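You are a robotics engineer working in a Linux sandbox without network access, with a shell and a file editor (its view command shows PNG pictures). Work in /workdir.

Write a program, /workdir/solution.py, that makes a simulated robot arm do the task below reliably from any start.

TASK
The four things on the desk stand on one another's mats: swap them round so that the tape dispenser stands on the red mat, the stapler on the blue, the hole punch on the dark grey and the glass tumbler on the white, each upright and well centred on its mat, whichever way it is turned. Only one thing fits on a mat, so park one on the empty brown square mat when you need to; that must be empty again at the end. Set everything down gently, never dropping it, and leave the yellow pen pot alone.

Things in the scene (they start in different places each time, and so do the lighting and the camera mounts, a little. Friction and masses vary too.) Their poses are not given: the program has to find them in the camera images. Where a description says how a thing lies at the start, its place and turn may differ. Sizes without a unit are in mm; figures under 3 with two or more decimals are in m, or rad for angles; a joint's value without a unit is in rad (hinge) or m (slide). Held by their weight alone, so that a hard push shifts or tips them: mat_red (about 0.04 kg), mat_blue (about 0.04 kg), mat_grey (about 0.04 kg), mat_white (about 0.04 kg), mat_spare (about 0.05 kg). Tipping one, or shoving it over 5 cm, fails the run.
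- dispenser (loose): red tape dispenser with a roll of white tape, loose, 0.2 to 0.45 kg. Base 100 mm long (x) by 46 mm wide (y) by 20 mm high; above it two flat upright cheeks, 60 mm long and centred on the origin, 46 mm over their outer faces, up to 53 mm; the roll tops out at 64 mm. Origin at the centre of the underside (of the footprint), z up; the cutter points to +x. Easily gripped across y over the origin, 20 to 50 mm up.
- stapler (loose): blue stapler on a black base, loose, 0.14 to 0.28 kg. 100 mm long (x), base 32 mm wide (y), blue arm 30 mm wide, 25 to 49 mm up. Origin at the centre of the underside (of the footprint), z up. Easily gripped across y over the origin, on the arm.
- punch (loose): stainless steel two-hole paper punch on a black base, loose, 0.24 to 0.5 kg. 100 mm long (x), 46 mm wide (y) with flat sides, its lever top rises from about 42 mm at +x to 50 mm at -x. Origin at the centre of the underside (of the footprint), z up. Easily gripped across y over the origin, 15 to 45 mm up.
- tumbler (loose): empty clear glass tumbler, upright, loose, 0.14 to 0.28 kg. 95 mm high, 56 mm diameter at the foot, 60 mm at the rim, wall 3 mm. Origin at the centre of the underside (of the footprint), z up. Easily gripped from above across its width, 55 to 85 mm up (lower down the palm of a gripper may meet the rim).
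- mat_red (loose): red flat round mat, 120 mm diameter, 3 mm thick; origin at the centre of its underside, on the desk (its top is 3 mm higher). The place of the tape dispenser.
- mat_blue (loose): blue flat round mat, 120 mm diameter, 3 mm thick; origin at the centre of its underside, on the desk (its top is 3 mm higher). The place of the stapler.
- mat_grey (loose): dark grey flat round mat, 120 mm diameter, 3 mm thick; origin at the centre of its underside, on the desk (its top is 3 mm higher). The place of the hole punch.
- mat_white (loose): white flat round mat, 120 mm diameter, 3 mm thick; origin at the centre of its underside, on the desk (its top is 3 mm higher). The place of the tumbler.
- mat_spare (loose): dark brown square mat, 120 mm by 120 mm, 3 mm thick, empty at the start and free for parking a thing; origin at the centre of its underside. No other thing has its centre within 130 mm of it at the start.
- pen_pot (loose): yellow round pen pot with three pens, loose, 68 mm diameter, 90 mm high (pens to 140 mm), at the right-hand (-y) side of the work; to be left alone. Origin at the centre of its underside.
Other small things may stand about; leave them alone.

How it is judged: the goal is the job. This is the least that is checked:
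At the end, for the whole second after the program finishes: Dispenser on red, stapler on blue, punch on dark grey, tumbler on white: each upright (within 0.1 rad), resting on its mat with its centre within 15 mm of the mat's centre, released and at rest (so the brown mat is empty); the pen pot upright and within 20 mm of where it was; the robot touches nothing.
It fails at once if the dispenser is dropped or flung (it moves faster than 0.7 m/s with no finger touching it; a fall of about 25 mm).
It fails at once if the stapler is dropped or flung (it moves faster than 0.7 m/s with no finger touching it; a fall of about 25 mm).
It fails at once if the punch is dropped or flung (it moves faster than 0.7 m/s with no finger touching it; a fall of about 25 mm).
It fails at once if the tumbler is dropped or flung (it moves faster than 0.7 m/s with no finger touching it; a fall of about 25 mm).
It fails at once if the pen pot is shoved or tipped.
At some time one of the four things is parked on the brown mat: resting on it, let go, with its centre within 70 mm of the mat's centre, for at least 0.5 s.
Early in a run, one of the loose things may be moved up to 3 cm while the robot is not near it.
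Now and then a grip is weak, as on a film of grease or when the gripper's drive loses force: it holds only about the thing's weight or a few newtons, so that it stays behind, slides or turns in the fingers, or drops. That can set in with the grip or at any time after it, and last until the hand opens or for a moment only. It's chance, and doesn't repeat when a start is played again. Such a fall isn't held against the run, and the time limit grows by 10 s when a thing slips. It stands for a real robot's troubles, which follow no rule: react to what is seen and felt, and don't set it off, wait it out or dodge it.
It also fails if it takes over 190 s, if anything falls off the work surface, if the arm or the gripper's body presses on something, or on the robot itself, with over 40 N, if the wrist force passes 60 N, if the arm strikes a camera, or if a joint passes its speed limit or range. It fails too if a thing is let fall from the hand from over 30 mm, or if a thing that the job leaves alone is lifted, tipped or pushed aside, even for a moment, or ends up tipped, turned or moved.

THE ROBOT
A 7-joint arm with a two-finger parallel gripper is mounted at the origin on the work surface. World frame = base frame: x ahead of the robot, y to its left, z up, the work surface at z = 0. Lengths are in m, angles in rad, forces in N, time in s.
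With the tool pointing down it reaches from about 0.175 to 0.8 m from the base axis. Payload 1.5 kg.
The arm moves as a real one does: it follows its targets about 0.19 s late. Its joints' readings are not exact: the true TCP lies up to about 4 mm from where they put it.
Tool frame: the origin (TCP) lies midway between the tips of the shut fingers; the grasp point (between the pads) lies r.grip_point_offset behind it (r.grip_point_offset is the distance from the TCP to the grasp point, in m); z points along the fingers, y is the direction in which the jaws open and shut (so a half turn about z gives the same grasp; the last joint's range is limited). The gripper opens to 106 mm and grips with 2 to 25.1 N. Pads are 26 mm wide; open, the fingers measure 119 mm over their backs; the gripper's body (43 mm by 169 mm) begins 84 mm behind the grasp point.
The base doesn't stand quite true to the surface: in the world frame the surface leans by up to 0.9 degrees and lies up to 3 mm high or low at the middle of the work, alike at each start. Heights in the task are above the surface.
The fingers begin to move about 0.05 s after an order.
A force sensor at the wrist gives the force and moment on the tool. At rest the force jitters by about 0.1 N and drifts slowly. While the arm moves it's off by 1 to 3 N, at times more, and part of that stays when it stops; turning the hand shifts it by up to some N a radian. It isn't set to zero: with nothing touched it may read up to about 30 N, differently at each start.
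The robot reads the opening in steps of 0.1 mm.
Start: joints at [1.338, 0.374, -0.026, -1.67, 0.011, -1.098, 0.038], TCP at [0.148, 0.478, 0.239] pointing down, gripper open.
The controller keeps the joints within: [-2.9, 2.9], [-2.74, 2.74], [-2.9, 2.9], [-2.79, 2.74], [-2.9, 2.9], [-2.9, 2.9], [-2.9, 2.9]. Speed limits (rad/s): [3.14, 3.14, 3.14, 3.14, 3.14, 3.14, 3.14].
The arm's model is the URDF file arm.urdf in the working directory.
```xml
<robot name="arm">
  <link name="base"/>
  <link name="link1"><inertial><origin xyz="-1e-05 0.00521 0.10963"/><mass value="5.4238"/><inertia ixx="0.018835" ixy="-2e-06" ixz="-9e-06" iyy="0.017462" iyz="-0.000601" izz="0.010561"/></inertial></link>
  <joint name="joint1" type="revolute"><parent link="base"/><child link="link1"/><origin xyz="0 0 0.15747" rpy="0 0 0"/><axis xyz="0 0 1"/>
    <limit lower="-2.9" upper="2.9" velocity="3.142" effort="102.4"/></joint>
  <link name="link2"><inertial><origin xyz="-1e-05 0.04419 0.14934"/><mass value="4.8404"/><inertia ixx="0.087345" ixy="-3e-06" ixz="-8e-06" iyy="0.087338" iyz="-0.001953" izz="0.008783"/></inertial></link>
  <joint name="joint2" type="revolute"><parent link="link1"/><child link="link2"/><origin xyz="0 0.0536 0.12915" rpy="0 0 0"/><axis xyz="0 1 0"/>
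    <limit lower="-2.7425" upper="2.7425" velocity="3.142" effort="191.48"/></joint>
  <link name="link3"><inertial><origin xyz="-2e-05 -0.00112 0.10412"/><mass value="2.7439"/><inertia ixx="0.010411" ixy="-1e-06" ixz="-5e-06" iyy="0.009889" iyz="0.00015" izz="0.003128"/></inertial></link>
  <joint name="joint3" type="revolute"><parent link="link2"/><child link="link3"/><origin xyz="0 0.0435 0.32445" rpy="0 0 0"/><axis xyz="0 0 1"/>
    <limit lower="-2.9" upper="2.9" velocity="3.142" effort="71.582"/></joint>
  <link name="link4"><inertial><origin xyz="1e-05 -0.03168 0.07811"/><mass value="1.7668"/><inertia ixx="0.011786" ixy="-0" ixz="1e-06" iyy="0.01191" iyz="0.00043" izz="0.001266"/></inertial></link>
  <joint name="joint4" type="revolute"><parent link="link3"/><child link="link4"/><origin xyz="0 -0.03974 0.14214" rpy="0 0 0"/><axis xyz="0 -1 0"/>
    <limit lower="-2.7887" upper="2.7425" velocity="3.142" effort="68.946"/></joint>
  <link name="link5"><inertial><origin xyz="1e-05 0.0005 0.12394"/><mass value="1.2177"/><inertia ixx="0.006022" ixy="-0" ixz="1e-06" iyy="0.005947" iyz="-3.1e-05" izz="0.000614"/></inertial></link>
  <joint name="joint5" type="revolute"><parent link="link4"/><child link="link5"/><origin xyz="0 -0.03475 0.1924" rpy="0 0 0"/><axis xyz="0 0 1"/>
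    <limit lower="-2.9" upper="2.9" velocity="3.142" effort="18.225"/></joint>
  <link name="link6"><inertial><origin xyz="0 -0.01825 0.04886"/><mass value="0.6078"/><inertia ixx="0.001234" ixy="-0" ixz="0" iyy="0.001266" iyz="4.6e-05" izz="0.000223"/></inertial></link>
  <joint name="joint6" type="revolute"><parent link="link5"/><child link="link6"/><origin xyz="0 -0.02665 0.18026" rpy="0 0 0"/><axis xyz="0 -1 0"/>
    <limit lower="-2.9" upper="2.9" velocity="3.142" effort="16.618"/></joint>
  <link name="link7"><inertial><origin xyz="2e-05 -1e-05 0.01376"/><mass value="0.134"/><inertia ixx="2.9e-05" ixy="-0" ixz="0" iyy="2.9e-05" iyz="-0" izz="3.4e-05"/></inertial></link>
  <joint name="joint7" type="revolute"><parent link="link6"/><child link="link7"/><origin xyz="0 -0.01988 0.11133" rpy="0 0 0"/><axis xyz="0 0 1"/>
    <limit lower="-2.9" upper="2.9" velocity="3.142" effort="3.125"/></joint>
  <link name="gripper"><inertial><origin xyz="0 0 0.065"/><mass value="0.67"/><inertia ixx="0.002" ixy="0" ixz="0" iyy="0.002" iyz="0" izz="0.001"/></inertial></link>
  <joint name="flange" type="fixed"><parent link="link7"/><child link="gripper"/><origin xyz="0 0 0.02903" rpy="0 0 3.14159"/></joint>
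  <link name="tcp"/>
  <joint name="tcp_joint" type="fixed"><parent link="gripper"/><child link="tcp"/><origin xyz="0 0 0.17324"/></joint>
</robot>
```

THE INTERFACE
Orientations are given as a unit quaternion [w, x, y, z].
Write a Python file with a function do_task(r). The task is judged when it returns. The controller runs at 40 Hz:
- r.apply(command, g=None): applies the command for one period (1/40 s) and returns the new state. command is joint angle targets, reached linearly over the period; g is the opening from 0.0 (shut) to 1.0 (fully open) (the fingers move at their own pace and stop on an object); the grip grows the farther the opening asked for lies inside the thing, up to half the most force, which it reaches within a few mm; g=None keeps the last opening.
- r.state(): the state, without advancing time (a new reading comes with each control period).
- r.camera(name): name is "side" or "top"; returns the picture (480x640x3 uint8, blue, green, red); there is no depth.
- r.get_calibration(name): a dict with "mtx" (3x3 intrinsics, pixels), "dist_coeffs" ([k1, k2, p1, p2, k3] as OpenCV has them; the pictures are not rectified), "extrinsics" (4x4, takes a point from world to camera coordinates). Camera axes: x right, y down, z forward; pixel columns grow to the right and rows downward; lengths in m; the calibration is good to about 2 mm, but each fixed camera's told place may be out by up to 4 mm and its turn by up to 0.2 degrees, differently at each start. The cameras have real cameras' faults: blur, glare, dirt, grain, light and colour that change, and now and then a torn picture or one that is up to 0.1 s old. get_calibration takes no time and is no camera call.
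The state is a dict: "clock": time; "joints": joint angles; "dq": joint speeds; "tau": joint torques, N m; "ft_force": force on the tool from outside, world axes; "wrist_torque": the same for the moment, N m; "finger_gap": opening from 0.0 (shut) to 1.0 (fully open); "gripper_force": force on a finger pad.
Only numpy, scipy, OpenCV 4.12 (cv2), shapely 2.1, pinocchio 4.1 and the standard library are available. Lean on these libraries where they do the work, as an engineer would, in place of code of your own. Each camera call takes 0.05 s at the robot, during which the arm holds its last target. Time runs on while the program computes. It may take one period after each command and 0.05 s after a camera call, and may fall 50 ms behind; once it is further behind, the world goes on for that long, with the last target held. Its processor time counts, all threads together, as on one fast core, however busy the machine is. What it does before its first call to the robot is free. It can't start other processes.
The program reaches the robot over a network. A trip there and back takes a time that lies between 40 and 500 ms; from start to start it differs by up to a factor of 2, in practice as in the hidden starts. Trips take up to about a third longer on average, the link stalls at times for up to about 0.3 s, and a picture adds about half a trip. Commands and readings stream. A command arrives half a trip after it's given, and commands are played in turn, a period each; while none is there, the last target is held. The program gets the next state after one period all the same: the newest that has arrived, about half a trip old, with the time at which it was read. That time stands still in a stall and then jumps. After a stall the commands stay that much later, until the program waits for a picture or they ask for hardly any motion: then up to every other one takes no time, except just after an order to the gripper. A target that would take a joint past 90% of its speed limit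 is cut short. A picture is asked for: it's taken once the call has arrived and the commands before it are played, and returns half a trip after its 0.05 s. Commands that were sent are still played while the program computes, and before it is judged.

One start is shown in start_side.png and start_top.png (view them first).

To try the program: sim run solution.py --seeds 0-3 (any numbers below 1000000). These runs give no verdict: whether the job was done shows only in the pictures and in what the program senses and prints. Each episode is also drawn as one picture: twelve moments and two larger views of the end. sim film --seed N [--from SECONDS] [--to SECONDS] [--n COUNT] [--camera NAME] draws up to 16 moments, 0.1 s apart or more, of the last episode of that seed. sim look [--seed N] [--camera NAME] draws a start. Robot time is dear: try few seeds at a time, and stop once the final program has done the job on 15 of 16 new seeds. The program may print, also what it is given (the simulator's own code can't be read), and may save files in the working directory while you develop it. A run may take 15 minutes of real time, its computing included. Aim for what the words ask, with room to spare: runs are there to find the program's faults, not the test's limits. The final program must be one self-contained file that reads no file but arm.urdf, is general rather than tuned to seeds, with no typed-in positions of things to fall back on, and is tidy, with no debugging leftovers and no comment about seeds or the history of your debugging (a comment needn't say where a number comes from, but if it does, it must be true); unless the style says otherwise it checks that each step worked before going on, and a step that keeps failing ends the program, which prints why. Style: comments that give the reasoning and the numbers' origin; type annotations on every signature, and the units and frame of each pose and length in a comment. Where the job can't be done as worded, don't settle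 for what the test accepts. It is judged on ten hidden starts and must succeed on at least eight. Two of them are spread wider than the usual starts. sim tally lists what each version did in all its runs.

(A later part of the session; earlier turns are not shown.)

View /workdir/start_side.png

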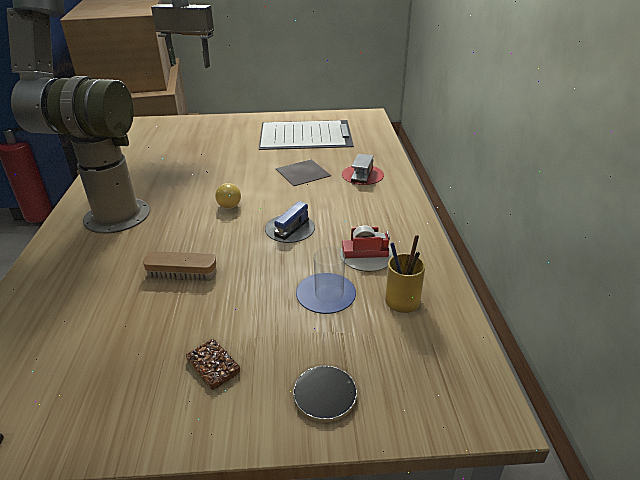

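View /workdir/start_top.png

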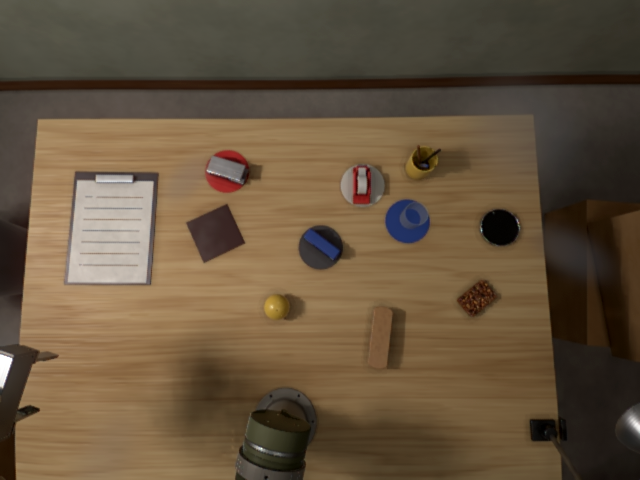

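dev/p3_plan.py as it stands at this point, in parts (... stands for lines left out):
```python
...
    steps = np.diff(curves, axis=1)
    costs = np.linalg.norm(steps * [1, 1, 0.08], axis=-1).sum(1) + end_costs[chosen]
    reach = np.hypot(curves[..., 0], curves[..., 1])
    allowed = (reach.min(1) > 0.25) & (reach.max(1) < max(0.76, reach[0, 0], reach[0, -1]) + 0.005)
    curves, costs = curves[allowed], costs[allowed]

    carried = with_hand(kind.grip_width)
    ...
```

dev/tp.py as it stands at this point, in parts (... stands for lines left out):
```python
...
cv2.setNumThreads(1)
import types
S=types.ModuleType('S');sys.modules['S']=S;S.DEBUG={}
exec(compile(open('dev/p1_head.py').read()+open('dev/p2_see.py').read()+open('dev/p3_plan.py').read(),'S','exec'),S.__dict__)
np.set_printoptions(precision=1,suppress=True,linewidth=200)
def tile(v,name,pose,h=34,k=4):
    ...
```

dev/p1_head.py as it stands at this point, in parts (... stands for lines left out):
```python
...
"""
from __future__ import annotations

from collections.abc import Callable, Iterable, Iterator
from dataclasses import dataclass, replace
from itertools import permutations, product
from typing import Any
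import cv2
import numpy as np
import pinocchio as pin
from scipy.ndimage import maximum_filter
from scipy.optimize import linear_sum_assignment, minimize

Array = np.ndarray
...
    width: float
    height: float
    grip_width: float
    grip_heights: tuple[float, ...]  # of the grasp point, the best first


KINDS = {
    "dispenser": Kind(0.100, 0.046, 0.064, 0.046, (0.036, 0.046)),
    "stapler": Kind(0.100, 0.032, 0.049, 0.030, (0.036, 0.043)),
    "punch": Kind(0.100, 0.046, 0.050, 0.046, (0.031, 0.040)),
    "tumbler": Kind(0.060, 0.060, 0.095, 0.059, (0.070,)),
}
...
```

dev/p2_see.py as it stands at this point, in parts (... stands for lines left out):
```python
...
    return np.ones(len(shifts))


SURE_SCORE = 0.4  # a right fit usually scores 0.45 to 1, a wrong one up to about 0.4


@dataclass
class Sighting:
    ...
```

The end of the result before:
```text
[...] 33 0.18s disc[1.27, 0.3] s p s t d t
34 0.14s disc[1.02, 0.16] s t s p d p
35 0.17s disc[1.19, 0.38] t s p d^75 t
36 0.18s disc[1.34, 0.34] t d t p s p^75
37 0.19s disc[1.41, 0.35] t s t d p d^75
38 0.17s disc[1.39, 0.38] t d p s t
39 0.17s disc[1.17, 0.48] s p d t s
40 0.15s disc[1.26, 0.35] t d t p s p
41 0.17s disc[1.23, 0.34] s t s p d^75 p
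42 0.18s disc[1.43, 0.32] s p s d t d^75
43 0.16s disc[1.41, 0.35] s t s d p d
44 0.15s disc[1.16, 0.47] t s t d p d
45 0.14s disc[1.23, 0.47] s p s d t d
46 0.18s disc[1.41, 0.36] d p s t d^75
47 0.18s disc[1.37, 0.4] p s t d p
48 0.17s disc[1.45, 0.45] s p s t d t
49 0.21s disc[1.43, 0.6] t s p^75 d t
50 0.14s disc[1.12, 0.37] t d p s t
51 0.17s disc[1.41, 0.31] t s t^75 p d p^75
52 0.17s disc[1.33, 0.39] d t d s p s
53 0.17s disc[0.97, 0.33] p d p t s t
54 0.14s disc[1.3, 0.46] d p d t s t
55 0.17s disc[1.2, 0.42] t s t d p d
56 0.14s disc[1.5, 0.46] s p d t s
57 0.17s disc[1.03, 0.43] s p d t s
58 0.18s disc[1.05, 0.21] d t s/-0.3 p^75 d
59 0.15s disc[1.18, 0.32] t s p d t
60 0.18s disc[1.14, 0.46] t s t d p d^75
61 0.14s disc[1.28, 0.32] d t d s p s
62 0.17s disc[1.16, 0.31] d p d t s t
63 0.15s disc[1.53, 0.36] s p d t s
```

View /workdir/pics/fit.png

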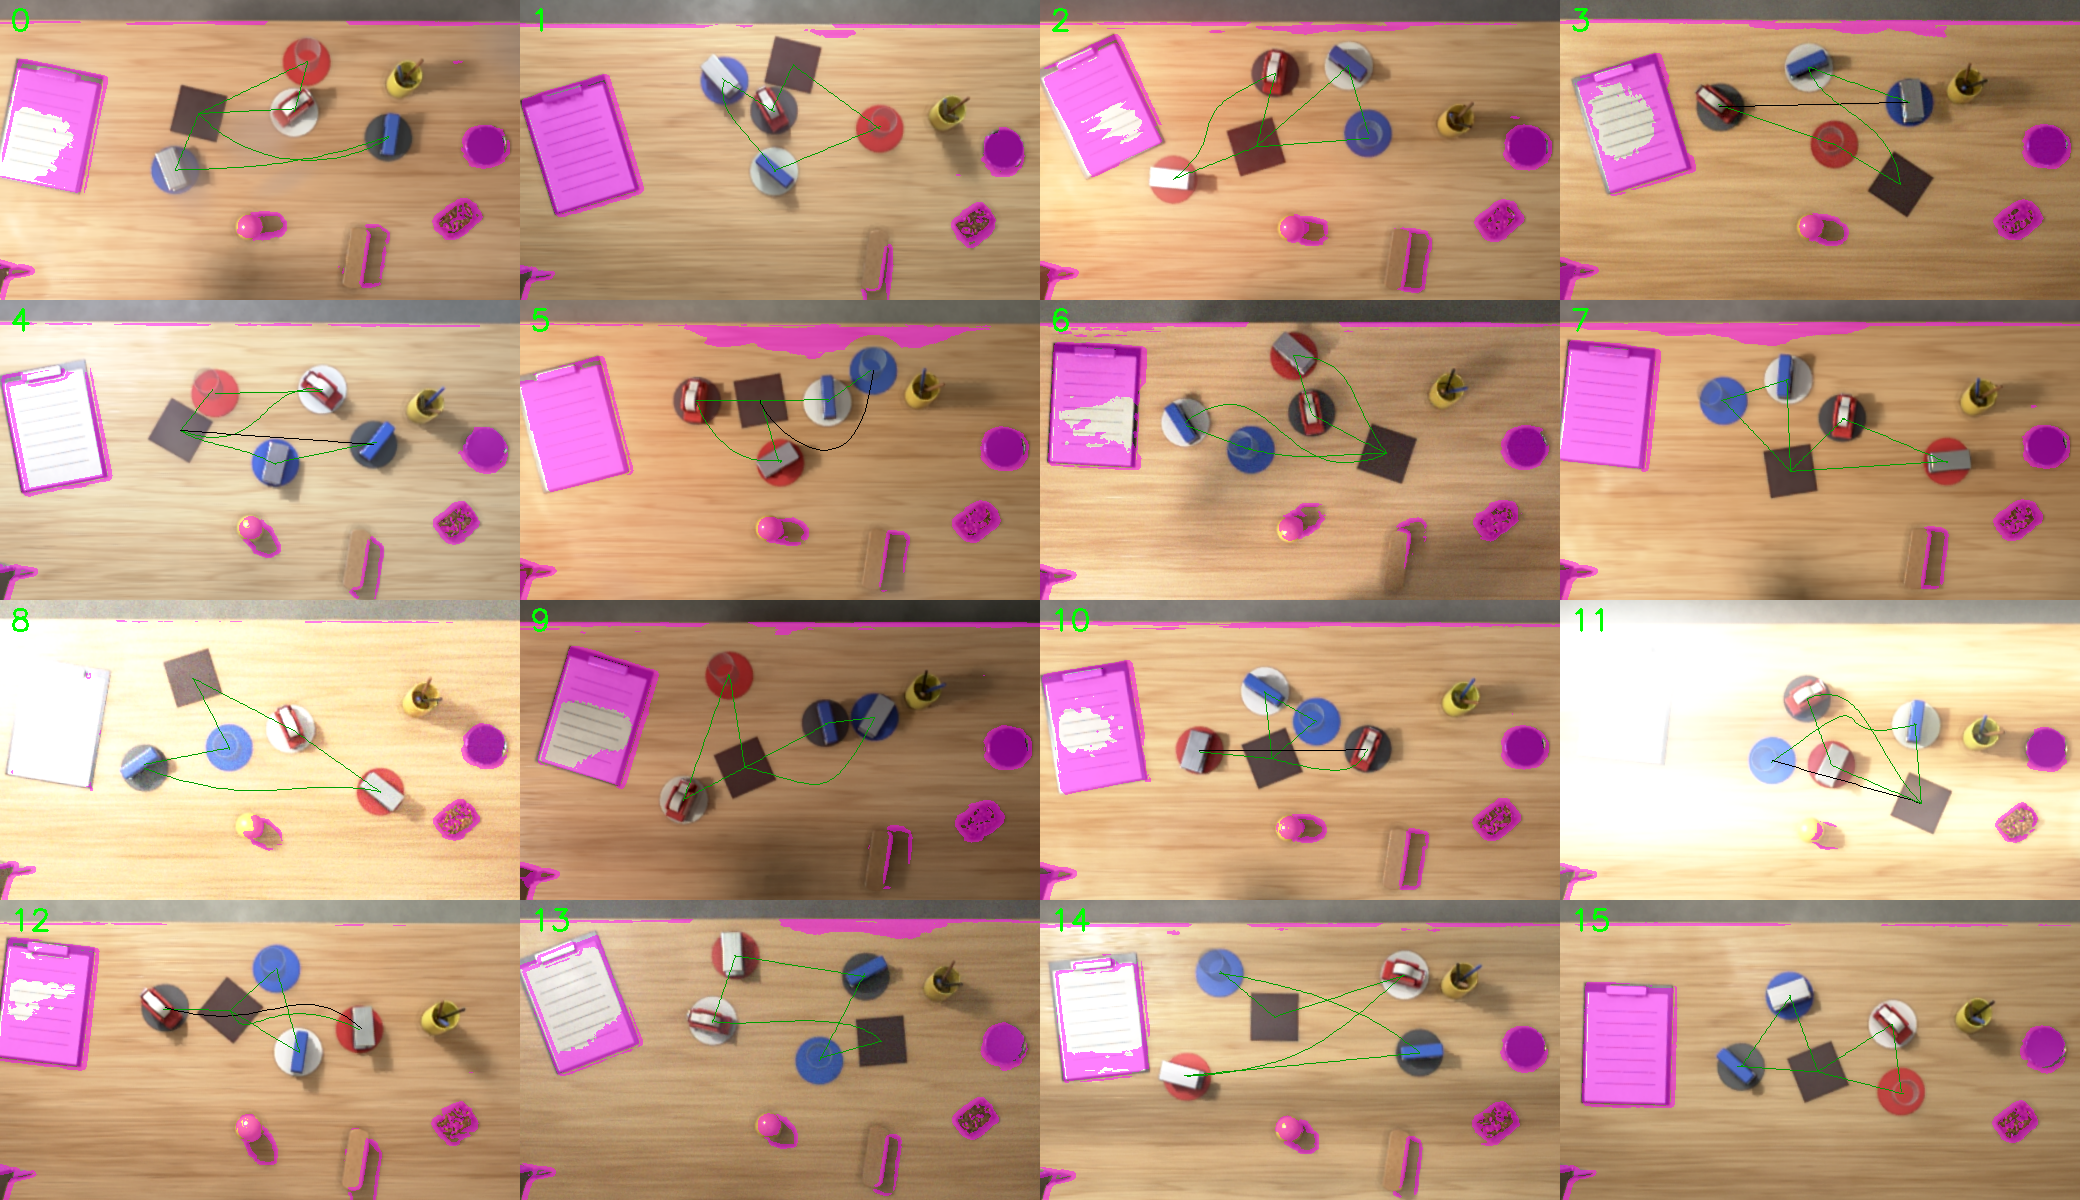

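```bash
cd /workdir; python3 - <<'E'
s=open('/workdir/dev/p3_plan.py').read()
s=s.replace('''    allowed = (reach.min(1) > 0.25) & (reach.max(1) < max(0.76, reach[0, 0], reach[0, -1]) + 0.005)
''','''    # Keep within reach, and near the mats: wooden clutter farther off may have gone unseen.
    nearest = min(start[0], *(mat[0] for mat in scene.mats.values()))
    allowed = ((curves[..., 0].min(1) > nearest - 0.05)
               & (reach.max(1) < max(0.76, reach[0, 0], reach[0, -1]) + 0.005))
''')
open('/workdir/dev/p3_plan.py','w').write(s)
E
cat > dev/p4_arm.py <<'E'
# ---------------------------------------------------------------- moving

PERIOD = 1 / 40  # s
JOINT_SPEED = 1.6  # rad/s, half the limit
TOUCH_FORCE = 1.2  # N; at a crawl the force reading wanders by about 0.3 N
BUMP_FORCE = 7.0  # N; well over the 1 to 3 N by which the reading is off while the arm moves


class Arm:
    """The robot, commanded by hand poses."""

    def __init__(self, robot: Any) -> None:
        self.robot = robot
        self.model = pin.buildModelFromUrdf("arm.urdf")
        self.data = self.model.createData()
        self.tcp = self.model.getFrameId("tcp")
        self.state = robot.state()
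        self.joints = np.array(self.state["joints"])  # rad, as last commanded
        self.pose = self.hand_pose(self.joints)  # hand pose, as last commanded

    @property
    def gap(self) -> float:
        """Opening of the jaws, m."""
        return self.state["finger_gap"] * MAX_OPENING

    @property
    def force(self) -> Array:
        """Force on the tool (N, world axes), with the sensor's unknown offset."""
        return np.array(self.state["ft_force"])

    def hand_pose(self, joints: Array) -> Array:
        """Hand pose for joint angles (rad)."""
        pin.framesForwardKinematics(self.model, self.data, np.asarray(joints))
        frame = self.data.oMf[self.tcp]
        _, pitch, yaw = pin.rpy.matrixToRpy(frame.rotation @ np.diag([1.0, -1.0, -1.0]))
        return np.r_[frame.act(np.array([0, 0, -self.robot.grip_point_offset])), yaw, pitch]

    def solve(self, pose: Array, joints: Array) -> Array | None:
        """Joint angles (rad) near `joints` for a hand pose; None if it is out of reach."""
        rotation = pin.rpy.rpyToMatrix(np.pi, pose[4], pose[3])
        tip = pose[:3] + self.robot.grip_point_offset * rotation[:, 2]
        # Joint 3 is spare. Using it little, and easing it back, keeps the elbow up and in plane.
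        weights = np.array([1, 1, 0.05, 1, 1, 1, 1])
        joints = joints * [1, 1, 0.97, 1, 1, 1, 1]
        for _ in range(30):
            jacobian = pin.computeFrameJacobian(self.model, self.data, joints, self.tcp, pin.LOCAL_WORLD_ALIGNED)
            frame = pin.updateFramePlacement(self.model, self.data, self.tcp)
            error = np.r_[tip - frame.translation, pin.log3(rotation @ frame.rotation.T)]
            if np.abs(error).max() < 1e-5:
                within = np.all(np.abs(joints) < self.model.upperPositionLimit - 0.08)
                return joints if within and joints[3] < -0.2 else None  # not with a straight elbow
            weighted = jacobian * weights
            joints = joints + weighted.T @ np.linalg.solve(weighted @ jacobian.T + 1e-5 * np.eye(6), error)
        return None

    def plan(self, poses: Iterable[Array], start: tuple[Array, Array] | None = None) -> Path | None:
        """A path through the hand poses, from the present or a given (pose, joints); None if out of reach."""
        pose, joints = start or (self.pose, self.joints)
        path = [np.r_[pose, joints]]
        for goal in poses:
            count = int(np.abs((goal - pose) / [0.01, 0.01, 0.01, 0.05, 0.05]).max()) + 1
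            for between in np.linspace(pose, goal, count + 1)[1:]:
                solved = self.solve(between, joints)
                if solved is None or np.abs(solved - joints).max() > 0.35:  # a jump: singular wrist
                    return None
                joints = solved
                path.append(np.r_[between, joints])
            pose = goal
        return np.array(path)

    def step(self, opening: float | None = None) -> None:
        """Hold the joint targets for a period; an `opening` (m) is a new order to the jaws."""
        self.state = self.robot.apply(self.joints, None if opening is None else opening / MAX_OPENING)
        LOG.append(np.r_[self.state['clock'],self.pose,self.hand_pose(self.state['joints']),self.force,self.state['wrist_torque'],self.gap,self.state['gripper_force']])

    def go(self, poses: Iterable[Array], speed: float, stop: Callable[[], bool] = lambda: False) -> bool:
        """Move through hand poses at up to `speed` m/s; False if `stop` cut the move short."""
        path = self.plan(poses)
        if path is None:
            raise Failure("a move is out of the arm's reach")
        steps = np.diff(path, axis=0)
        # Each stretch's time at full speed, which the hand's travel, its turn or a joint sets.
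        times = np.max([np.linalg.norm(steps[:, :3], axis=1) / speed, np.abs(steps[:, 3]) / (5 * speed),
                        np.abs(steps[:, 5:]).max(1) / JOINT_SPEED], axis=0)
        clock = np.r_[0, np.cumsum(times + 1e-9)]
        # Averaging an even progress over a window ramps the speed up and down softly.
        window = np.hanning(int(12 + 20 * speed))
        progress = np.pad(np.r_[np.arange(0, clock[-1], PERIOD), clock[-1]], len(window) - 2, mode="edge")
        for row in interp1d(clock, path, axis=0)(np.convolve(progress, window / window.sum(), "valid").clip(0, clock[-1])):
            self.pose, self.joints = row[:5], row[5:]
            self.step()
            if stop():
                return False
        return True

    def at_z(self, z: float) -> Array:
        """The commanded hand pose, moved to world `z` (m)."""
        return np.r_[self.pose[:2], z, self.pose[3:]]

    def go_back_to_reading(self) -> None:
        """Take back the part of the commanded way down that the arm has not yet been seen to go."""
        pose = self.at_z(max(self.pose[2], self.hand_pose(self.state["joints"])[2]))
        joints = self.solve(pose, self.joints)
        if joints is not None:
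            for self.joints in np.linspace(self.joints, joints, 2 + int((pose[2] - self.pose[2]) / 0.005))[1:]:
                self.step()
            self.pose = pose

    def settle(self, tolerance: float = 0.004) -> None:
        """Wait until the readings show every joint within `tolerance` rad of its target."""
        for _ in range(60):
            if np.abs(self.state["joints"] - self.joints).max() < tolerance:
                return
            self.step()

    def mean_force(self) -> Array:
        """The force (N, world axes) averaged over 0.2 s of standing still."""
        readings = []
        for _ in range(8):
            self.step()
            readings.append(self.force)
        return np.mean(readings, axis=0)

    def set_jaws(self, opening: float) -> None:
        """Order an opening (m) and wait until the fingers have moved and come to rest."""
        gaps = [self.gap]
        for _ in range(70):
            self.step(opening)
            gaps.append(self.gap)
            # A stalled link repeats its last reading, which is no sign of rest.
            answered = abs(self.gap - opening) < 0.002 or (abs(self.gap - gaps[0]) > 0.002
                                                           and self.state["gripper_force"] > 0.3)
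            if answered and len(gaps) > 6 and np.ptp(gaps[-6:]) < 0.0004:
                return


# ---------------------------------------------------------------- the job

TOLERANCE = 0.007  # m from a mat's centre; about half of the 15 mm allowed, the rest is for seeing
ATTEMPTS = 5  # at the same move, before giving up
TIME_LIMIT = 190.0  # s
MOVE_TIME = 22.0  # s, what a move with its look takes at most, as a rule


class Job:
    """Looks, chooses a move, makes it, and looks again, until all stands on its mat."""

    def __init__(self, robot: Any) -> None:
        self.robot, self.arm = robot, Arm(robot)
        self.shift = np.zeros(2)  # pixels, see View.shift
        top, side = self.view("top"), self.view("side")
        mats = find_mats(top, side)
        self.shift = side.shift = side_shift(side, mats)
        pot = find_pot(top, side)
        self.scene = Scene(mats, find_things(top, side, mats), pot, find_clutter(top, [*mats.values(), pot]))
        # What to add (m, world) to a place seen from the top to get the arm there, and the
        # covariance of that guess. Camera place, camera turn and arm are each out by up to 4 mm.
        self.bias, self.bias_covariance = np.zeros(2), np.eye(2) * 0.004 ** 2

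    def view(self, camera: str, frames: int = 3) -> View:
        """A new picture from the "top" or "side" camera."""
        view = View([self.robot.camera(camera) for _ in range(frames)], self.robot.get_calibration(camera))
        if camera == "side":
            view.shift = self.shift
        SNAP.append((self.arm.state['clock'],camera,view.image.astype('u1'),self.shift))
        return view

    def hand_at(self, pose: Array, height: float, pitch: float) -> Array:
        """Hand pose for a seen pose (x, y, yaw; world), with the grasp point `height` m over the desk."""
        return np.r_[lifted(pose[:2] + self.bias, height), pose[2], pitch]

    def withdraw(self) -> None:
        """Lift the empty hand and draw it in towards the base, out of both cameras' way."""
        arm = self.arm
        bearing = np.clip(np.arctan2(arm.pose[1], arm.pose[0]), -0.3, 0.3)
        rest = np.r_[lifted(0.24 * turn(bearing)[:2, 0], TRAVEL_HEIGHT), bearing, 0.0]
        arm.go([arm.at_z(desk_z(arm.pose) + TRAVEL_HEIGHT)], 0.25)
        arm.go([rest], 0.5)
        arm.settle(0.05)

    def look(self, dropped: str | None = None) -> None:
        """Bring the scene up to date. A `dropped` thing is searched for widely."""
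        self.withdraw()
        views, scene = [self.view("top"), self.view("side")], self.scene
        for name, pose in scene.mats.items():
            scene.mats[name] = follow(views[:1], name, pose).pose
        scene.pot = follow(views, "pot", scene.pot).pose
        for name, pose in scene.things.items():
            seen = find_thing(views, name, pose, 0.1) if name == dropped else follow(views, name, pose)
            print('   ',name,'%.2f'%seen.score,np.round((seen.pose-pose)*1000),end='')
            if seen.score > FAINT_SCORE:
                scene.things[name] = seen.pose
            elif name == dropped:
                raise Failure(f"the {name} slipped out and is not to be seen standing upright")
        print()

    def choose(self, name: str, mat: str) -> tuple[Grasp, Route]:
        """The best grasp and route for a move that the arm can follow all the way."""
        for grasp in grasp_choices(self.scene, name)[:12]:
            low = MAT_TOP + grasp.height
            fetch = self.arm.plan([self.hand_at(grasp.pose, height, grasp.pitch) for height in (TRAVEL_HEIGHT, low)])
            if fetch is None:
                continue
            for route in route_choices(self.scene, name, grasp, self.scene.mats[mat]):
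                way = [self.hand_at(pose, low + route.lift, grasp.pitch) for pose in route.poses]
                way += [self.hand_at(route.poses[-1], height, grasp.pitch) for height in (low - 0.01, TRAVEL_HEIGHT)]
                if self.arm.plan(way, (fetch[-1, :5], fetch[-1, 5:])) is not None:
                    return grasp, route
        raise Failure(f"there is no room, or no reach, to take the {name} to the {mat} mat")

    def has_shifted(self, name: str) -> bool:
        """Whether the side camera, which sees under the hand, shows the thing clearly elsewhere."""
        pose, side = self.scene.things[name], self.view("side", frames=1)
        shifts = grid(*[np.arange(-0.036, 0.037, 0.002)] * 2)
        scores = edge_strengths(side, name, pose, shifts).mean(1)
        near = np.hypot(*shifts.T) < 0.009
        print('    shift check %.2f %.2f'%(scores[near].max(),scores[~near].max()),shifts[scores.argmax()])
        return scores[~near].max() > max(1.25 * scores[near].max(), 0.3)

    def grip(self, name: str, grasp: Grasp, check_place: bool) -> Array | None:
        """Go down round the thing and shut the jaws.

        Returns the force reading (N, world axes) of the empty hand, or None if there is no grip.
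        """
        arm, kind = self.arm, KINDS[name]
        arm.step(grasp.opening)
        arm.go([self.hand_at(grasp.pose, TRAVEL_HEIGHT, grasp.pitch)], 0.5)
        # Stop with the fingertips 15 mm over the thing.
        arm.go([self.hand_at(grasp.pose, MAT_TOP + kind.height + 0.027, grasp.pitch)], 0.25)
        arm.settle()
        if check_place and self.has_shifted(name):
            print(f"the {name} has moved since the last look")
            return None
        free = arm.mean_force()

        def bumped() -> bool:
            return np.linalg.norm(arm.force - free) > BUMP_FORCE / 2

        # So slowly that a finger landing on something is felt before it presses hard.
        if arm.go([self.hand_at(grasp.pose, MAT_TOP + grasp.height, grasp.pitch)], 0.03, bumped):
            arm.settle()
        if bumped():
            arm.go_back_to_reading()
            print(f"a finger met something on the way down to the {name}")
            return None
        free = arm.mean_force()
        # Shut in two stages, so that a thing off centre is eased over rather than struck.
        for opening in np.arange(grasp.opening, kind.grip_width - 0.006, -0.06 * PERIOD):
            arm.step(opening)
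        arm.set_jaws(kind.grip_width - 0.02)
        if abs(arm.gap - kind.grip_width) > 0.005:
            print(f"the jaws shut to {arm.gap * 1000:.0f} mm, which is not the {name}'s width")
            arm.set_jaws(grasp.opening)
            return None
        return free

    def set_down(self, z: float, slipped: Callable[[], bool]) -> bool:
        """Lower the held thing until it rests; world `z` (m) is the grasp point's when it should.

        Returns False if it left the fingers on the way.
        """
        arm = self.arm
        arm.settle()
        hanging = arm.mean_force()[2]

        def pressing(force: float) -> Callable[[], bool]:
            return lambda: slipped() or arm.force[2] - hanging > force

        # A thing may hang lower than it was gripped, so the whole last 40 mm are felt for.
        if arm.pose[2] > z + CARRY_LIFT + 0.002:
            arm.go([arm.at_z(z + CARRY_LIFT)], 0.1, pressing(BUMP_FORCE))
        if arm.go([arm.at_z(z + 0.006)], 0.025, pressing(2 * TOUCH_FORCE)):
            arm.go([arm.at_z(z - 0.010)], 0.007, pressing(TOUCH_FORCE))
        arm.go_back_to_reading()
        print('    touch at %.1f'%((arm.pose[2]-z)*1000))
        if arm.pose[2] > z + 0.004 and not slipped():
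            # Touched early: it has slid or turned in the fingers. Pressing on gently levels it.
            arm.go([arm.at_z(z)], 0.008, pressing(10.0))
            arm.go_back_to_reading()
        return not slipped()

    def move(self, name: str, mat: str, check_place: bool) -> None:
        """One try at taking a thing to a mat; the look that ends it shows what came of it."""
        arm, scene = self.arm, self.scene
        grasp, route = self.choose(name, mat)
        print('    grasp',grasp,'lift',route.lift,route.poses[-1])
        free = self.grip(name, grasp, check_place)
        if free is None:
            self.look()
            return
        held_gap, low = arm.gap, MAT_TOP + grasp.height
        lost_at: list[Array] = []  # the hand's pose when the fingers were first seen to close up

        def slipped() -> bool:
            if not lost_at and arm.gap < held_gap - 0.008:
                lost_at.append(arm.hand_pose(arm.state["joints"]))
            return bool(lost_at)

        arrived = False
        if arm.go([self.hand_at(grasp.pose, low + route.lift, grasp.pitch)], 0.08, slipped):
            arm.settle()
            loaded = arm.mean_force()
            print('    weight',(free-loaded).round(2),'gap',held_gap,arm.gap,arm.state['gripper_force'])
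            if free[2] - loaded[2] < 0.5 * KINDS[name].least_weight:
                print(f"the {name}'s weight is not felt")
            else:
                way = [self.hand_at(pose, low + route.lift, grasp.pitch) for pose in route.poses]
                arrived = arm.go(way, 0.18, lambda: slipped() or np.linalg.norm(arm.force - loaded) > 1.5 * BUMP_FORCE)
        placed = not slipped() and self.set_down(desk_z(arm.pose) + low, slipped)
        where = lost_at[0] if lost_at else arm.pose
        turned = where[3] - grasp.pose[2]
        scene.things[name] = np.r_[where[:2] - self.bias, scene.things[name][2] + turned]
        expected = scene.things[name]
        if placed:
            arm.set_jaws(route.opening)
        else:
            print(f"the {name} slipped out of the fingers")
            arm.go([arm.at_z(arm.pose[2] + 0.03)], 0.15)
            arm.step(route.opening)
        self.look(dropped=None if placed else name)
        if placed and arrived and scene.things[name] is not expected:
            self.learn_bias(grasp.pose[2], where[3], scene.things[name][:2] - expected[:2])

    def learn_bias(self, yaw_before: float, yaw_after: float, miss: Array) -> None:
        """Kalman update of the bias from where a thing was seen to end up (`miss`; m, world axes).

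        The jaws centre a thing across, so the bias's error shows in full there; along the pads
        the error made at the grip is carried over, turned with the hand.
        """
        if np.linalg.norm(miss) > 0.02:  # more than camera and arm account for: it slipped
            return
        effect = np.outer(turn(yaw_after)[:2, 0], turn(yaw_before)[:2, 0]) - np.eye(2)
        prior = self.bias_covariance + np.eye(2) * 0.0015 ** 2  # the bias varies over the desk
        gain = prior @ effect.T @ np.linalg.inv(effect @ prior @ effect.T + np.eye(2) * 0.002 ** 2)
        self.bias = self.bias + gain @ miss
        self.bias_covariance = prior - gain @ effect @ prior
        print('    bias',(self.bias*1000).round(1))

    def run(self) -> None:
        """Make moves until every thing is seen on its mat."""
        self.look()
        tries: Counter[tuple[str, str]] = Counter()
        while True:
            now = self.robot.state()["clock"]
            # Centring is worth a second go, but not a third, nor one that the time would cut short.
            tolerances = {name: TOLERANCE if tries[name, mat] < 2 and now < TIME_LIMIT - 2 * MOVE_TIME else 0.012
                          for name, mat in GOAL.items()}
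            move = next_move(self.scene, tolerances)
            if move is None:
                return
            if tries[move] >= ATTEMPTS:
                raise Failure(f"{ATTEMPTS} tries at taking the {move[0]} to the {move[1]} mat have failed")
            print(f"{now:.0f} s: {move[0]} to the {move[1]} mat")
            tries[move] += 1
            # A second try follows a look that has just settled a doubt about the place.
            self.move(*move, check_place=tries[move] == 1)


def do_task(r: Any) -> None:
    """Entry point: `r` is the robot."""
    cv2.setNumThreads(1)
    try:
        job = Job(r)
        job.run()
    except Failure as failure:
        print(f"Stopped: {failure}.")
        return
    misses = (f"{name} {distance(job.scene.things[name], job.scene.mats[mat]) * 1000:.0f} mm"
              for name, mat in GOAL.items())
    print("Done. Seen off their mats' centres:", ", ".join(misses))
E
python3 - <<'E'
s=open('dev/p1_head.py').read()
s=s.replace("from dataclasses import dataclass, replace","from dataclasses import dataclass").replace("from collections.abc","from collections import Counter\nfrom collections.abc").replace("from scipy.ndimage","from scipy.interpolate import interp1d\nfrom scipy.ndimage").replace(", minimize","")
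s=s.replace("the best first\n","the best first\n    least_weight: float  # N\n")
for a,b in (("(0.036, 0.046))","1.96"),("(0.036, 0.043))","1.37"),("(0.031, 0.040))","2.35"),("(0.070,))","1.37")): s=s.replace(a,a[:-1]+", "+b+")")
open('dev/p1_head.py','w').write(s)
s=open('dev/p2_see.py').read()
s=s.replace("a wrong one up to about 0.4\n","a wrong one up to about 0.4\nFAINT_SCORE = 0.25  # below this a fit says nothing\n")
open('dev/p2_see.py','w').write(s)
s=open('dev/p4_arm.py').read().replace("-> Path | None","-> Array | None")
open('dev/p4_arm.py','w').write(s)
E
cat > dev/p5_dbg.py <<'E'
DEBUG={};LOG=[];SNAP=[]
_do=do_task
def do_task(r):
    import pickle,time
    try: _do(r)
    finally:
        tag=time.time_ns()%10**13//10**6;print('log',tag)
        pickle.dump(dict(log=np.array(LOG),snap=SNAP,cal={n:r.get_calibration(n) for n in('top','side')}),open('/workdir/data/run_%d.pkl'%tag,'wb'))
E
echo 'cat dev/p1_head.py dev/p2_see.py dev/p3_plan.py dev/p4_arm.py dev/p5_dbg.py > dev/dbg.py' > dev/mk.sh; sh dev/mk.sh; time sim run dev/dbg.py --seeds 0
```

```text
seed 0: ran (115.68 s, 6.32 s of it while the program computed)
  peaks (forces smoothed over 0.04 s; joint_speed as a share of its limit): {'wrist_N': 8.58, 'joint_speed': 0.5}
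  printed:
        dispenser 0.53 [0. 0. 0.]    stapler 0.77 [ 0.  0. 15.]    punch 0.79 [ 1.  1. 15.]    tumbler 0.70 [0. 0. 0.]
    6 s: punch to the brown mat
        grasp Grasp(pose=array([0.4255    , 0.211     , 0.37769908]), pitch=0.0, height=0.031, opening=0.106) lift 0.04 [0.565      0.152      0.37769908]
        shift check 0.75 0.64 [3.46944695e-17 4.00000000e-03]
        weight [-0.18 -0.06  4.2 ] gap 0.04594266842800528 0.04594266842800528 12.516821399331093
        touch at 0.5
        dispenser 0.53 [0. 0. 0.]    stapler 0.77 [0. 0. 0.]    punch 1.01 [  0.   1. -15.]    tumbler 0.70 [0. 0. 0.]
        bias [ 0.1 -0.4]
    23 s: stapler to the blue mat
        grasp Grasp(pose=array([ 0.5085    , -0.3225    , -0.14179939]), pitch=0.0, height=0.036, opening=0.09) lift 0.04 [ 0.4235      0.2105     -0.14179939]
        shift check 0.75 0.47 [ 3.46944695e-17 -2.00000000e-03]
        weight [-0.16 -0.04  1.63] gap 0.02999365918097754 0.02999365918097754 12.52324864268303
        touch at 1.2
        dispenser 0.53 [0. 0. 0.]    stapler 0.59 [ 4.  3. 45.]    punch 1.02 [0. 0. 0.]    tumbler 0.70 [0. 0. 0.]
        bias [-1.9 -2.5]
    42 s: punch to the grey mat
        grasp Grasp(pose=array([0.565     , 0.1525    , 0.36269908]), pitch=0.0, height=0.031, opening=0.106) lift 0.04 [ 0.5045     -0.3225      0.36269908]
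        shift check 0.87 0.77 [3.46944695e-17 4.00000000e-03]
        weight [-0.05  0.17  4.54] gap 0.046061690885072656 0.046061690885072656 12.474726650398225
        touch at -1.7
        dispenser 0.54 [0. 0. 0.]    stapler 0.60 [ 0.  1. 15.]    punch 0.92 [-2. -4.  0.]    tumbler 0.70 [0. 0. 0.]
        bias [-3.3 -1.4]
    62 s: dispenser to the brown mat
        grasp Grasp(pose=array([ 0.5765    , -0.0845    , -0.94629786]), pitch=0.0, height=0.036, opening=0.106) lift 0.04 [ 0.565       0.152      -0.94629786]
        shift check 0.42 0.36 [3.46944695e-17 4.00000000e-03]
        weight [ 0.22 -0.07  3.54] gap 0.046299735799207396 0.046299735799207396 12.406757175922394
        touch at 0.5
        dispenser 0.66 [  3.   2. -30.]    stapler 0.59 [0. 0. 0.]    punch 0.92 [0. 0. 0.]    tumbler 0.70 [0. 0. 0.]
        bias [-6.1 -2.4]
    79 s: tumbler to the white mat
        grasp Grasp(pose=array([ 0.6955    , -0.1205    , -0.17155362]), pitch=0.0, height=0.07, opening=0.106) lift 0.04 [ 0.5675     -0.0865     -0.17155362]
        shift check 0.44 0.41 [0.004 0.004]
        weight [0.32 0.01 2.43] gap 0.05796393659180977 0.05796393659180977 12.563078054809012
        touch at -0.4
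        dispenser 0.66 [0. 0. 0.]    stapler 0.59 [0. 0. 0.]    punch 0.92 [0. 0. 0.]    tumbler 0.78 [ 2. -3.  0.]
        bias [-6.1 -1.2]
    96 s: dispenser to the red mat
        grasp Grasp(pose=array([ 0.569     ,  0.1535    , -0.97629786]), pitch=0.0, height=0.036, opening=0.106) lift 0.04 [ 0.6935     -0.1185     -0.97629786]
        shift check 0.59 0.48 [3.46944695e-17 4.00000000e-03]
        weight [0.13 0.07 3.71] gap 0.04677582562747688 0.04677582562747688 12.25954458117485
        touch at -0.3
        dispenser 0.50 [-1. -1. 15.]    stapler 0.59 [0. 0. 0.]    punch 0.92 [0. 0. 0.]    tumbler 0.77 [ 0. -1.  0.]
        bias [-5.4 -1. ]
    Done. Seen off their mats' centres: dispenser 3 mm, stapler 5 mm, punch 3 mm, tumbler 4 mm
    log 8781404
seed 0 drawn, picture: /workdir/pics/film_68_0.png
1 run

real	1m18.215s
user	0m0.034s
sys	0m0.000s
```

View /workdir/pics/film_68_0.png

```bash
cd /workdir; sed -i "s/        print('    grasp',grasp,'lift',route.lift,route.poses\[-1\])/        print('    grasp',grasp.pose.round(3),grasp.pitch,grasp.height,grasp.opening,'lift',route.lift,route.poses[-1].round(3))/; s/,shifts\[scores.argmax()\])/,shifts[scores.argmax()].round(3))/; s/'gap',held_gap,arm.gap,arm.state\['gripper_force'\])/'gap %.4f %.4f %.1f'%(held_gap,arm.gap,arm.state['gripper_force']))/" dev/p4_arm.py; sh dev/mk.sh; time sim run dev/dbg.py --seeds 1-4
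```

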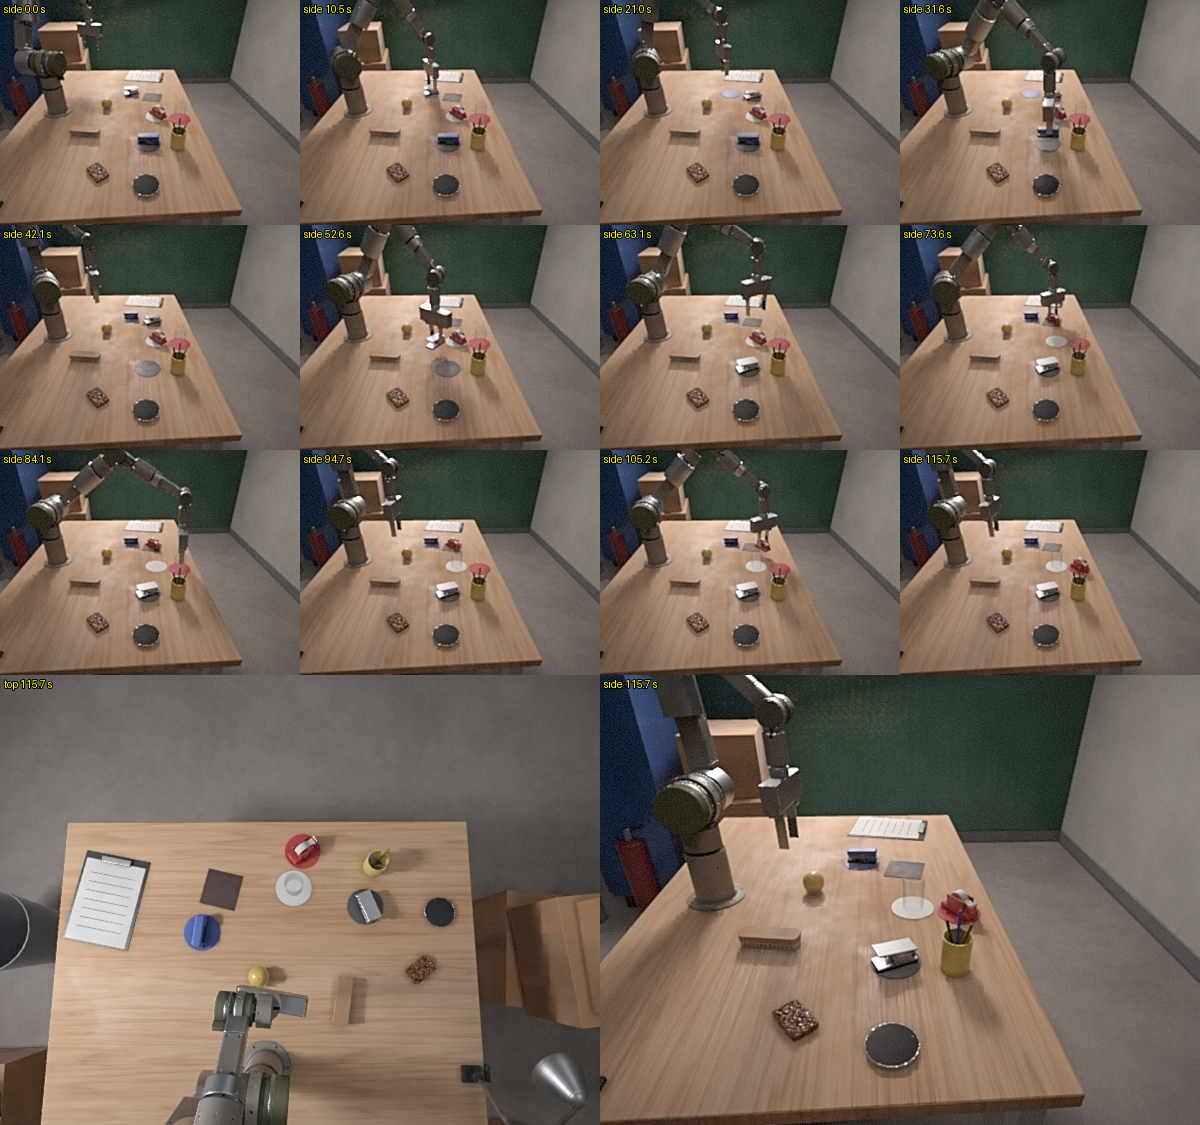

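```text
seed 1: ran (93.52 s, 5.68 s of it while the program computed)
  peaks (forces smoothed over 0.04 s; joint_speed as a share of its limit): {'wrist_N': 9.73, 'joint_speed': 0.5}
  printed:
        dispenser 0.58 [ 0. -0.  0.]    stapler 0.86 [ 0. -0.  0.]    punch 0.97 [0. 0. 0.]    tumbler 0.62 [0. 0. 0.]
    6 s: dispenser to the brown mat
        grasp [0.573 0.019 0.509] 0.0 0.036 0.106 lift 0.04 [ 0.687 -0.034  0.509]
        shift check 0.54 0.49 [0.    0.008]
        weight [ 0.26 -0.24  3.95] gap 0.0461 0.0461 12.5
        touch at 0.4
        dispenser 0.55 [-3.  3. 15.]    stapler 0.86 [-1. -0.  0.]    punch 0.97 [  0.   1. -15.]    tumbler 0.61 [0. 0. 0.]
        bias [ 1.9 -3.4]
    23 s: punch to the grey mat
        grasp [0.652 0.143 0.699] 0.0 0.031 0.106 lift 0.04 [0.573 0.013 0.874]
        shift check 0.87 0.70 [0.    0.004]
        weight [ 0.27 -0.2   4.23] gap 0.0462 0.0461 12.4
        touch at -0.6
        dispenser 0.55 [ 0. -0.  0.]    stapler 0.85 [ 1. -0.  0.]    punch 0.97 [-1. -0. 15.]    tumbler 0.61 [0. 0. 0.]
        bias [ 2.4 -3.4]
    40 s: stapler to the blue mat
        grasp [0.42  0.01  0.875] 0.0 0.036 0.09 lift 0.04 [0.646 0.137 0.701]
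        shift check 0.59 0.56 [ 0.002 -0.008]
        weight [0.16 0.01 1.35] gap 0.0300 0.0300 12.5
        touch at 1.2
        dispenser 0.55 [ 0. -0.  0.]    stapler 0.59 [-2. -1. 45.]    punch 0.94 [ 0. -0.  0.]    tumbler 0.62 [0. 0. 0.]
        bias [ 2.7 -3.8]
    58 s: tumbler to the white mat
        grasp [ 0.532 -0.252 -0.442] 0.0 0.07 0.106 lift 0.04 [ 0.421  0.013 -0.442]
        shift check 0.42 0.34 [ 0.002 -0.002]
        weight [ 0.04 -0.12  2.11] gap 0.0578 0.0578 12.6
        touch at 0.5
        dispenser 0.55 [ 0. -0.  0.]    stapler 0.58 [0. 0. 0.]    punch 0.94 [ 0. -0.  0.]    tumbler 0.71 [0. 1. 0.]
        bias [ 2.2 -4.3]
    74 s: dispenser to the red mat
        grasp [ 0.683 -0.031  0.524] 0.0 0.036 0.106 lift 0.04 [ 0.526 -0.251  0.698]
        shift check 0.36 0.33 [0.002 0.008]
        weight [-0.07  0.01  4.05] gap 0.0462 0.0462 12.5
        touch at -1.3
        dispenser 0.44 [-0.  2. 15.]    stapler 0.58 [0. 0. 0.]    punch 0.93 [-0. -0.  0.]    tumbler 0.70 [ 0. -0.  0.]
        bias [ 3.2 -5.1]
    Done. Seen off their mats' centres: dispenser 2 mm, stapler 3 mm, punch 2 mm, tumbler 1 mm
    log 8862630
seed 2: ran (101.94 s, 6.04 s of it while the program computed)
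  peaks (forces smoothed over 0.04 s; joint_speed as a share of its limit): {'wrist_N': 18.15, 'joint_speed': 0.51}
  printed:
        dispenser 0.61 [0. 0. 0.]    stapler 0.78 [ -0.  -0. -15.]    punch 0.78 [0. 0. 0.]    tumbler 0.56 [0. 0. 0.]
    7 s: tumbler to the brown mat
        grasp [ 0.489 -0.034 -0.07 ] 0.0 0.07 0.106 lift 0.04 [ 0.388 -0.203 -0.07 ]
        shift check 0.54 0.46 [0.    0.004]
        weight [ 0.08 -0.17  2.63] gap 0.0592 0.0592 12.6
        touch at -1.0
        dispenser 0.60 [0. 0. 0.]    stapler 0.78 [ 0. -0.  0.]    punch 0.78 [0. 0. 0.]    tumbler 0.65 [ 2. -3.  0.]
        bias [0.2 2.3]
    24 s: dispenser to the red mat
        grasp [0.588 0.254 0.886] 0.0 0.036 0.106 lift 0.04 [ 0.488 -0.037  0.886]
        shift check 0.47 0.35 [0.    0.002]
        weight [-0.08 -0.14  2.73] gap 0.0461 0.0459 12.5
        touch at 5.8
        dispenser 0.50 [ 2. -5. 15.]    stapler 0.77 [  0.  -2. -15.]    punch 0.78 [0. 0. 0.]    tumbler 0.68 [0. 0. 0.]
        bias [-3.2  3.2]
    42 s: punch to the grey mat
        grasp [ 0.593 -0.225  0.101] -0.7 0.031 0.106 lift 0.165 [0.58  0.248 0.101]
        shift check 0.57 0.45 [0. 0.]
        weight [ 0.16 -0.03  2.58] gap 0.0461 0.0461 12.5
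        touch at 2.5
        dispenser 0.49 [0. 0. 0.]    stapler 0.78 [ 0.  1. 30.]    punch 0.82 [3. 6. 0.]    tumbler 0.66 [0. 1. 0.]
        bias [-4.2 -0.7]
    65 s: stapler to the blue mat
        grasp [ 0.681  0.027 -1.163] 0.0 0.036 0.09 lift 0.04 [ 0.592 -0.226 -1.163]
        shift check 0.70 0.65 [-0.002  0.008]
        weight [-0.13 -0.29  1.56] gap 0.0300 0.0300 12.5
        touch at -1.2
        dispenser 0.47 [ 0. -2. 30.]    stapler 0.59 [ 3.  0. 30.]    punch 0.82 [0. 0. 0.]    tumbler 0.66 [ 0. -1.  0.]
        bias [-6.2 -1.3]
    83 s: tumbler to the white mat
        grasp [ 0.39  -0.206 -0.486] 0.0 0.07 0.106 lift 0.04 [ 0.68   0.027 -0.486]
        shift check 0.42 0.35 [0. 0.]
        weight [-0.05 -0.03  2.19] gap 0.0600 0.0600 12.6
        touch at 2.0
        dispenser 0.49 [  0.   2. -30.]    stapler 0.57 [ -1.  -1. -30.]    punch 0.82 [  0.  -1. -15.]    tumbler 0.74 [-1. -1.  0.]
        bias [-5.9 -0.4]
    Done. Seen off their mats' centres: dispenser 4 mm, stapler 2 mm, punch 6 mm, tumbler 2 mm
    log 8869247
seed 3: ran (108.99 s, 6.44 s of it while the program computed)
  peaks (forces smoothed over 0.04 s; joint_speed as a share of its limit): {'wrist_N': 8.32, 'joint_speed': 0.51}
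  printed:
        dispenser 0.67 [ 0. -0.  0.]    stapler 0.76 [0. 0. 0.]    punch 1.14 [0. 0. 0.]    tumbler 0.62 [0. 0. 0.]
    6 s: dispenser to the brown mat
        grasp [ 0.662  0.061 -0.142] 0.0 0.036 0.106 lift 0.04 [ 0.482  0.108 -0.142]
        shift check 0.53 0.44 [0. 0.]
        weight [-0.    0.05  2.18] gap 0.0462 0.0461 12.5
        touch at -0.6
        dispenser 0.71 [ 2. -1.  0.]    stapler 0.75 [0. 0. 0.]    punch 1.15 [0. 0. 0.]    tumbler 0.57 [0. 0. 0.]
        bias [0.  0.2]
    23 s: punch to the grey mat
        grasp [0.402 0.312 1.466] 0.0 0.031 0.106 lift 0.04 [0.665 0.06  1.64 ]
        shift check 1.07 0.89 [0. 0.]
        weight [-0.18  0.04  2.78] gap 0.0459 0.0459 12.5
        touch at 0.6
        dispenser 0.72 [0. 0. 0.]    stapler 0.74 [0. 0. 0.]    punch 0.67 [ 5. -3. 15.]    tumbler 0.59 [0. 0. 0.]
        bias [-3.9  0.6]
    40 s: dispenser to the red mat
        grasp [ 0.483  0.108 -0.142] 0.0 0.036 0.106 lift 0.04 [ 0.4    0.314 -0.142]
        shift check 0.63 0.54 [ 0.002 -0.004]
        weight [0.09 0.06 2.31] gap 0.0461 0.0461 12.5
        touch at -0.1
        dispenser 0.45 [0. 2. 0.]    stapler 0.74 [0. 0. 0.]    punch 0.67 [0. 1. 0.]    tumbler 0.62 [0. 0. 0.]
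        bias [-4.  -0.7]
    57 s: tumbler to the brown mat
        grasp [ 0.503 -0.171 -0.329] 0.0 0.07 0.106 lift 0.04 [ 0.482  0.108 -0.329]
        shift check 0.49 0.45 [0.002 0.004]
        weight [-0.12  0.13  2.22] gap 0.0588 0.0588 12.6
        touch at 0.7
        dispenser 0.46 [-1.  0.  0.]    stapler 0.75 [0. 0. 0.]    punch 0.66 [0. 0. 0.]    tumbler 0.60 [ 5. -2.  0.]
        bias [-3.9 -0.5]
    74 s: stapler to the blue mat
        grasp [ 0.683 -0.121  0.927] 0.0 0.036 0.09 lift 0.04 [ 0.515 -0.172  0.927]
        shift check 0.65 0.51 [ 0.    -0.002]
        weight [ 0.06 -0.1   2.49] gap 0.0300 0.0300 12.5
        touch at -0.9
        dispenser 0.46 [1. 0. 0.]    stapler 0.70 [ 1.  2. 30.]    punch 0.67 [ 0. -1.  0.]    tumbler 0.59 [0. 0. 0.]
        bias [-3.8 -0.5]
    91 s: tumbler to the white mat
        grasp [0.486 0.106 0.215] 0.0 0.07 0.106 lift 0.04 [ 0.684 -0.123  0.215]
        shift check 0.62 0.51 [-0.002  0.   ]
        weight [-0.1  -0.02  2.09] gap 0.0577 0.0577 12.6
        touch at 0.2
        dispenser 0.45 [0. 0. 0.]    stapler 0.71 [0. 0. 0.]    punch 0.63 [0. 1. 0.]    tumbler 0.82 [-3. -4.  0.]
        bias [-3.9  1.4]
    Done. Seen off their mats' centres: dispenser 1 mm, stapler 2 mm, punch 4 mm, tumbler 5 mm
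    log 8872930
seed 4: ran (132.61 s, 8.29 s of it while the program computed)
  peaks (forces smoothed over 0.04 s; joint_speed as a share of its limit): {'wrist_N': 17.96, 'joint_speed': 0.51}
  printed:
        dispenser 0.72 [0. 0. 0.]    stapler 0.85 [0. 0. 0.]    punch 0.95 [ 0. -0.  0.]    tumbler 0.66 [0. 0. 0.]
    7 s: punch to the brown mat
        grasp [ 0.446  0.002 -1.047] 0.0 0.031 0.106 lift 0.04 [ 0.596  0.046 -1.047]
        shift check 1.01 0.79 [0. 0.]
        weight [0.21 0.02 4.06] gap 0.0459 0.0459 12.5
        touch at 0.6
        dispenser 0.71 [-0.  0.  0.]    stapler 0.85 [0. 0. 0.]    punch 0.95 [3. 2. 0.]    tumbler 0.65 [0. 0. 0.]
        bias [-2.7 -1.6]
    24 s: dispenser to the red mat
        grasp [ 0.591  0.208 -0.116] 0.0 0.036 0.106 lift 0.04 [ 0.442 -0.003 -0.116]
        shift check 0.57 0.52 [0.    0.002]
    the dispenser slipped out of the fingers
        dispenser 0.72 [-0.  1. -0.]    stapler 0.85 [0. 0. 0.]    punch 0.95 [ 0. -0.  0.]    tumbler 0.65 [0. 1. 0.]
    36 s: dispenser to the red mat
        grasp [ 0.592  0.209 -0.116] 0.0 0.036 0.106 lift 0.04 [ 0.442 -0.003 -0.116]
        weight [-0.05 -0.05  4.26] gap 0.0459 0.0459 12.5
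        touch at -1.0
        dispenser 0.59 [0. 2. 0.]    stapler 0.85 [0. 0. 0.]    punch 0.94 [0. 0. 0.]    tumbler 0.65 [0. 0. 0.]
        bias [-2.2 -3.2]
    54 s: punch to the grey mat
        grasp [ 0.6    0.049 -1.047] 0.0 0.031 0.106 lift 0.04 [ 0.596  0.206 -1.047]
        shift check 0.86 0.62 [0. 0.]
        weight [-0.06  0.5   4.16] gap 0.0461 0.0459 12.5
        touch at 0.3
        dispenser 0.59 [ 0. -0.  0.]    stapler 0.84 [0. 0. 0.]    punch 0.72 [  1.   1. -15.]    tumbler 0.65 [0. 0. 0.]
        bias [-2.8 -3.3]
    71 s: stapler to the brown mat
        grasp [ 0.6   -0.122  0.101] 0.0 0.036 0.09 lift 0.04 [0.596 0.046 0.101]
        shift check 0.73 0.51 [0. 0.]
        weight [-0.03 -0.04  2.11] gap 0.0300 0.0300 12.5
        touch at 0.5
        dispenser 0.58 [-1. -0.  0.]    stapler 0.84 [  2.   1. -15.]    punch 0.72 [  0.   0. -15.]    tumbler 0.65 [ 0. -1.  0.]
        bias [-2.7 -3.5]
    88 s: tumbler to the white mat
        grasp [ 0.673 -0.228 -0.327] 0.0 0.07 0.106 lift 0.04 [ 0.594 -0.12  -0.327]
        shift check 0.27 0.36 [0.012 0.036]
    the tumbler has moved since the last look
        dispenser 0.58 [  0.   0. -15.]    stapler 0.83 [0. 0. 0.]    punch 0.74 [  0.  -1. -15.]    tumbler 0.64 [0. 0. 0.]
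    95 s: tumbler to the white mat
        grasp [ 0.673 -0.228 -0.327] 0.0 0.07 0.106 lift 0.04 [ 0.594 -0.12  -0.327]
        weight [ 0.04 -0.04  1.37] gap 0.0599 0.0581 12.6
        touch at 2.4
        dispenser 0.58 [ 1. -1. 15.]    stapler 0.81 [0. 0. 0.]    punch 0.71 [-0.  1. 30.]    tumbler 0.80 [-1. -3.  0.]
        bias [-2.1 -2.2]
    111 s: stapler to the blue mat
        grasp [0.598 0.047 0.086] 0.0 0.036 0.09 lift 0.12 [ 0.672 -0.235  0.435]
        shift check 0.71 0.56 [0. 0.]
        weight [-0.18  0.03  1.84] gap 0.0300 0.0300 12.5
        touch at -0.4
        dispenser 0.58 [ -1.   0. -15.]    stapler 0.56 [-3.  1.  0.]    punch 0.71 [  0.  -1. -30.]    tumbler 0.81 [0. 0. 0.]
        bias [-1.4 -2.5]
    Done. Seen off their mats' centres: dispenser 3 mm, stapler 3 mm, punch 1 mm, tumbler 3 mm
    log 8890326
seed 1 drawn, picture: /workdir/pics/film_72_1.png
seed 2 drawn, picture: /workdir/pics/film_72_2.png
seed 3 drawn, picture: /workdir/pics/film_72_3.png
seed 4 drawn, picture: /workdir/pics/film_72_4.png
4 run

real	1m41.799s
user	0m0.020s
sys	0m0.008s
```

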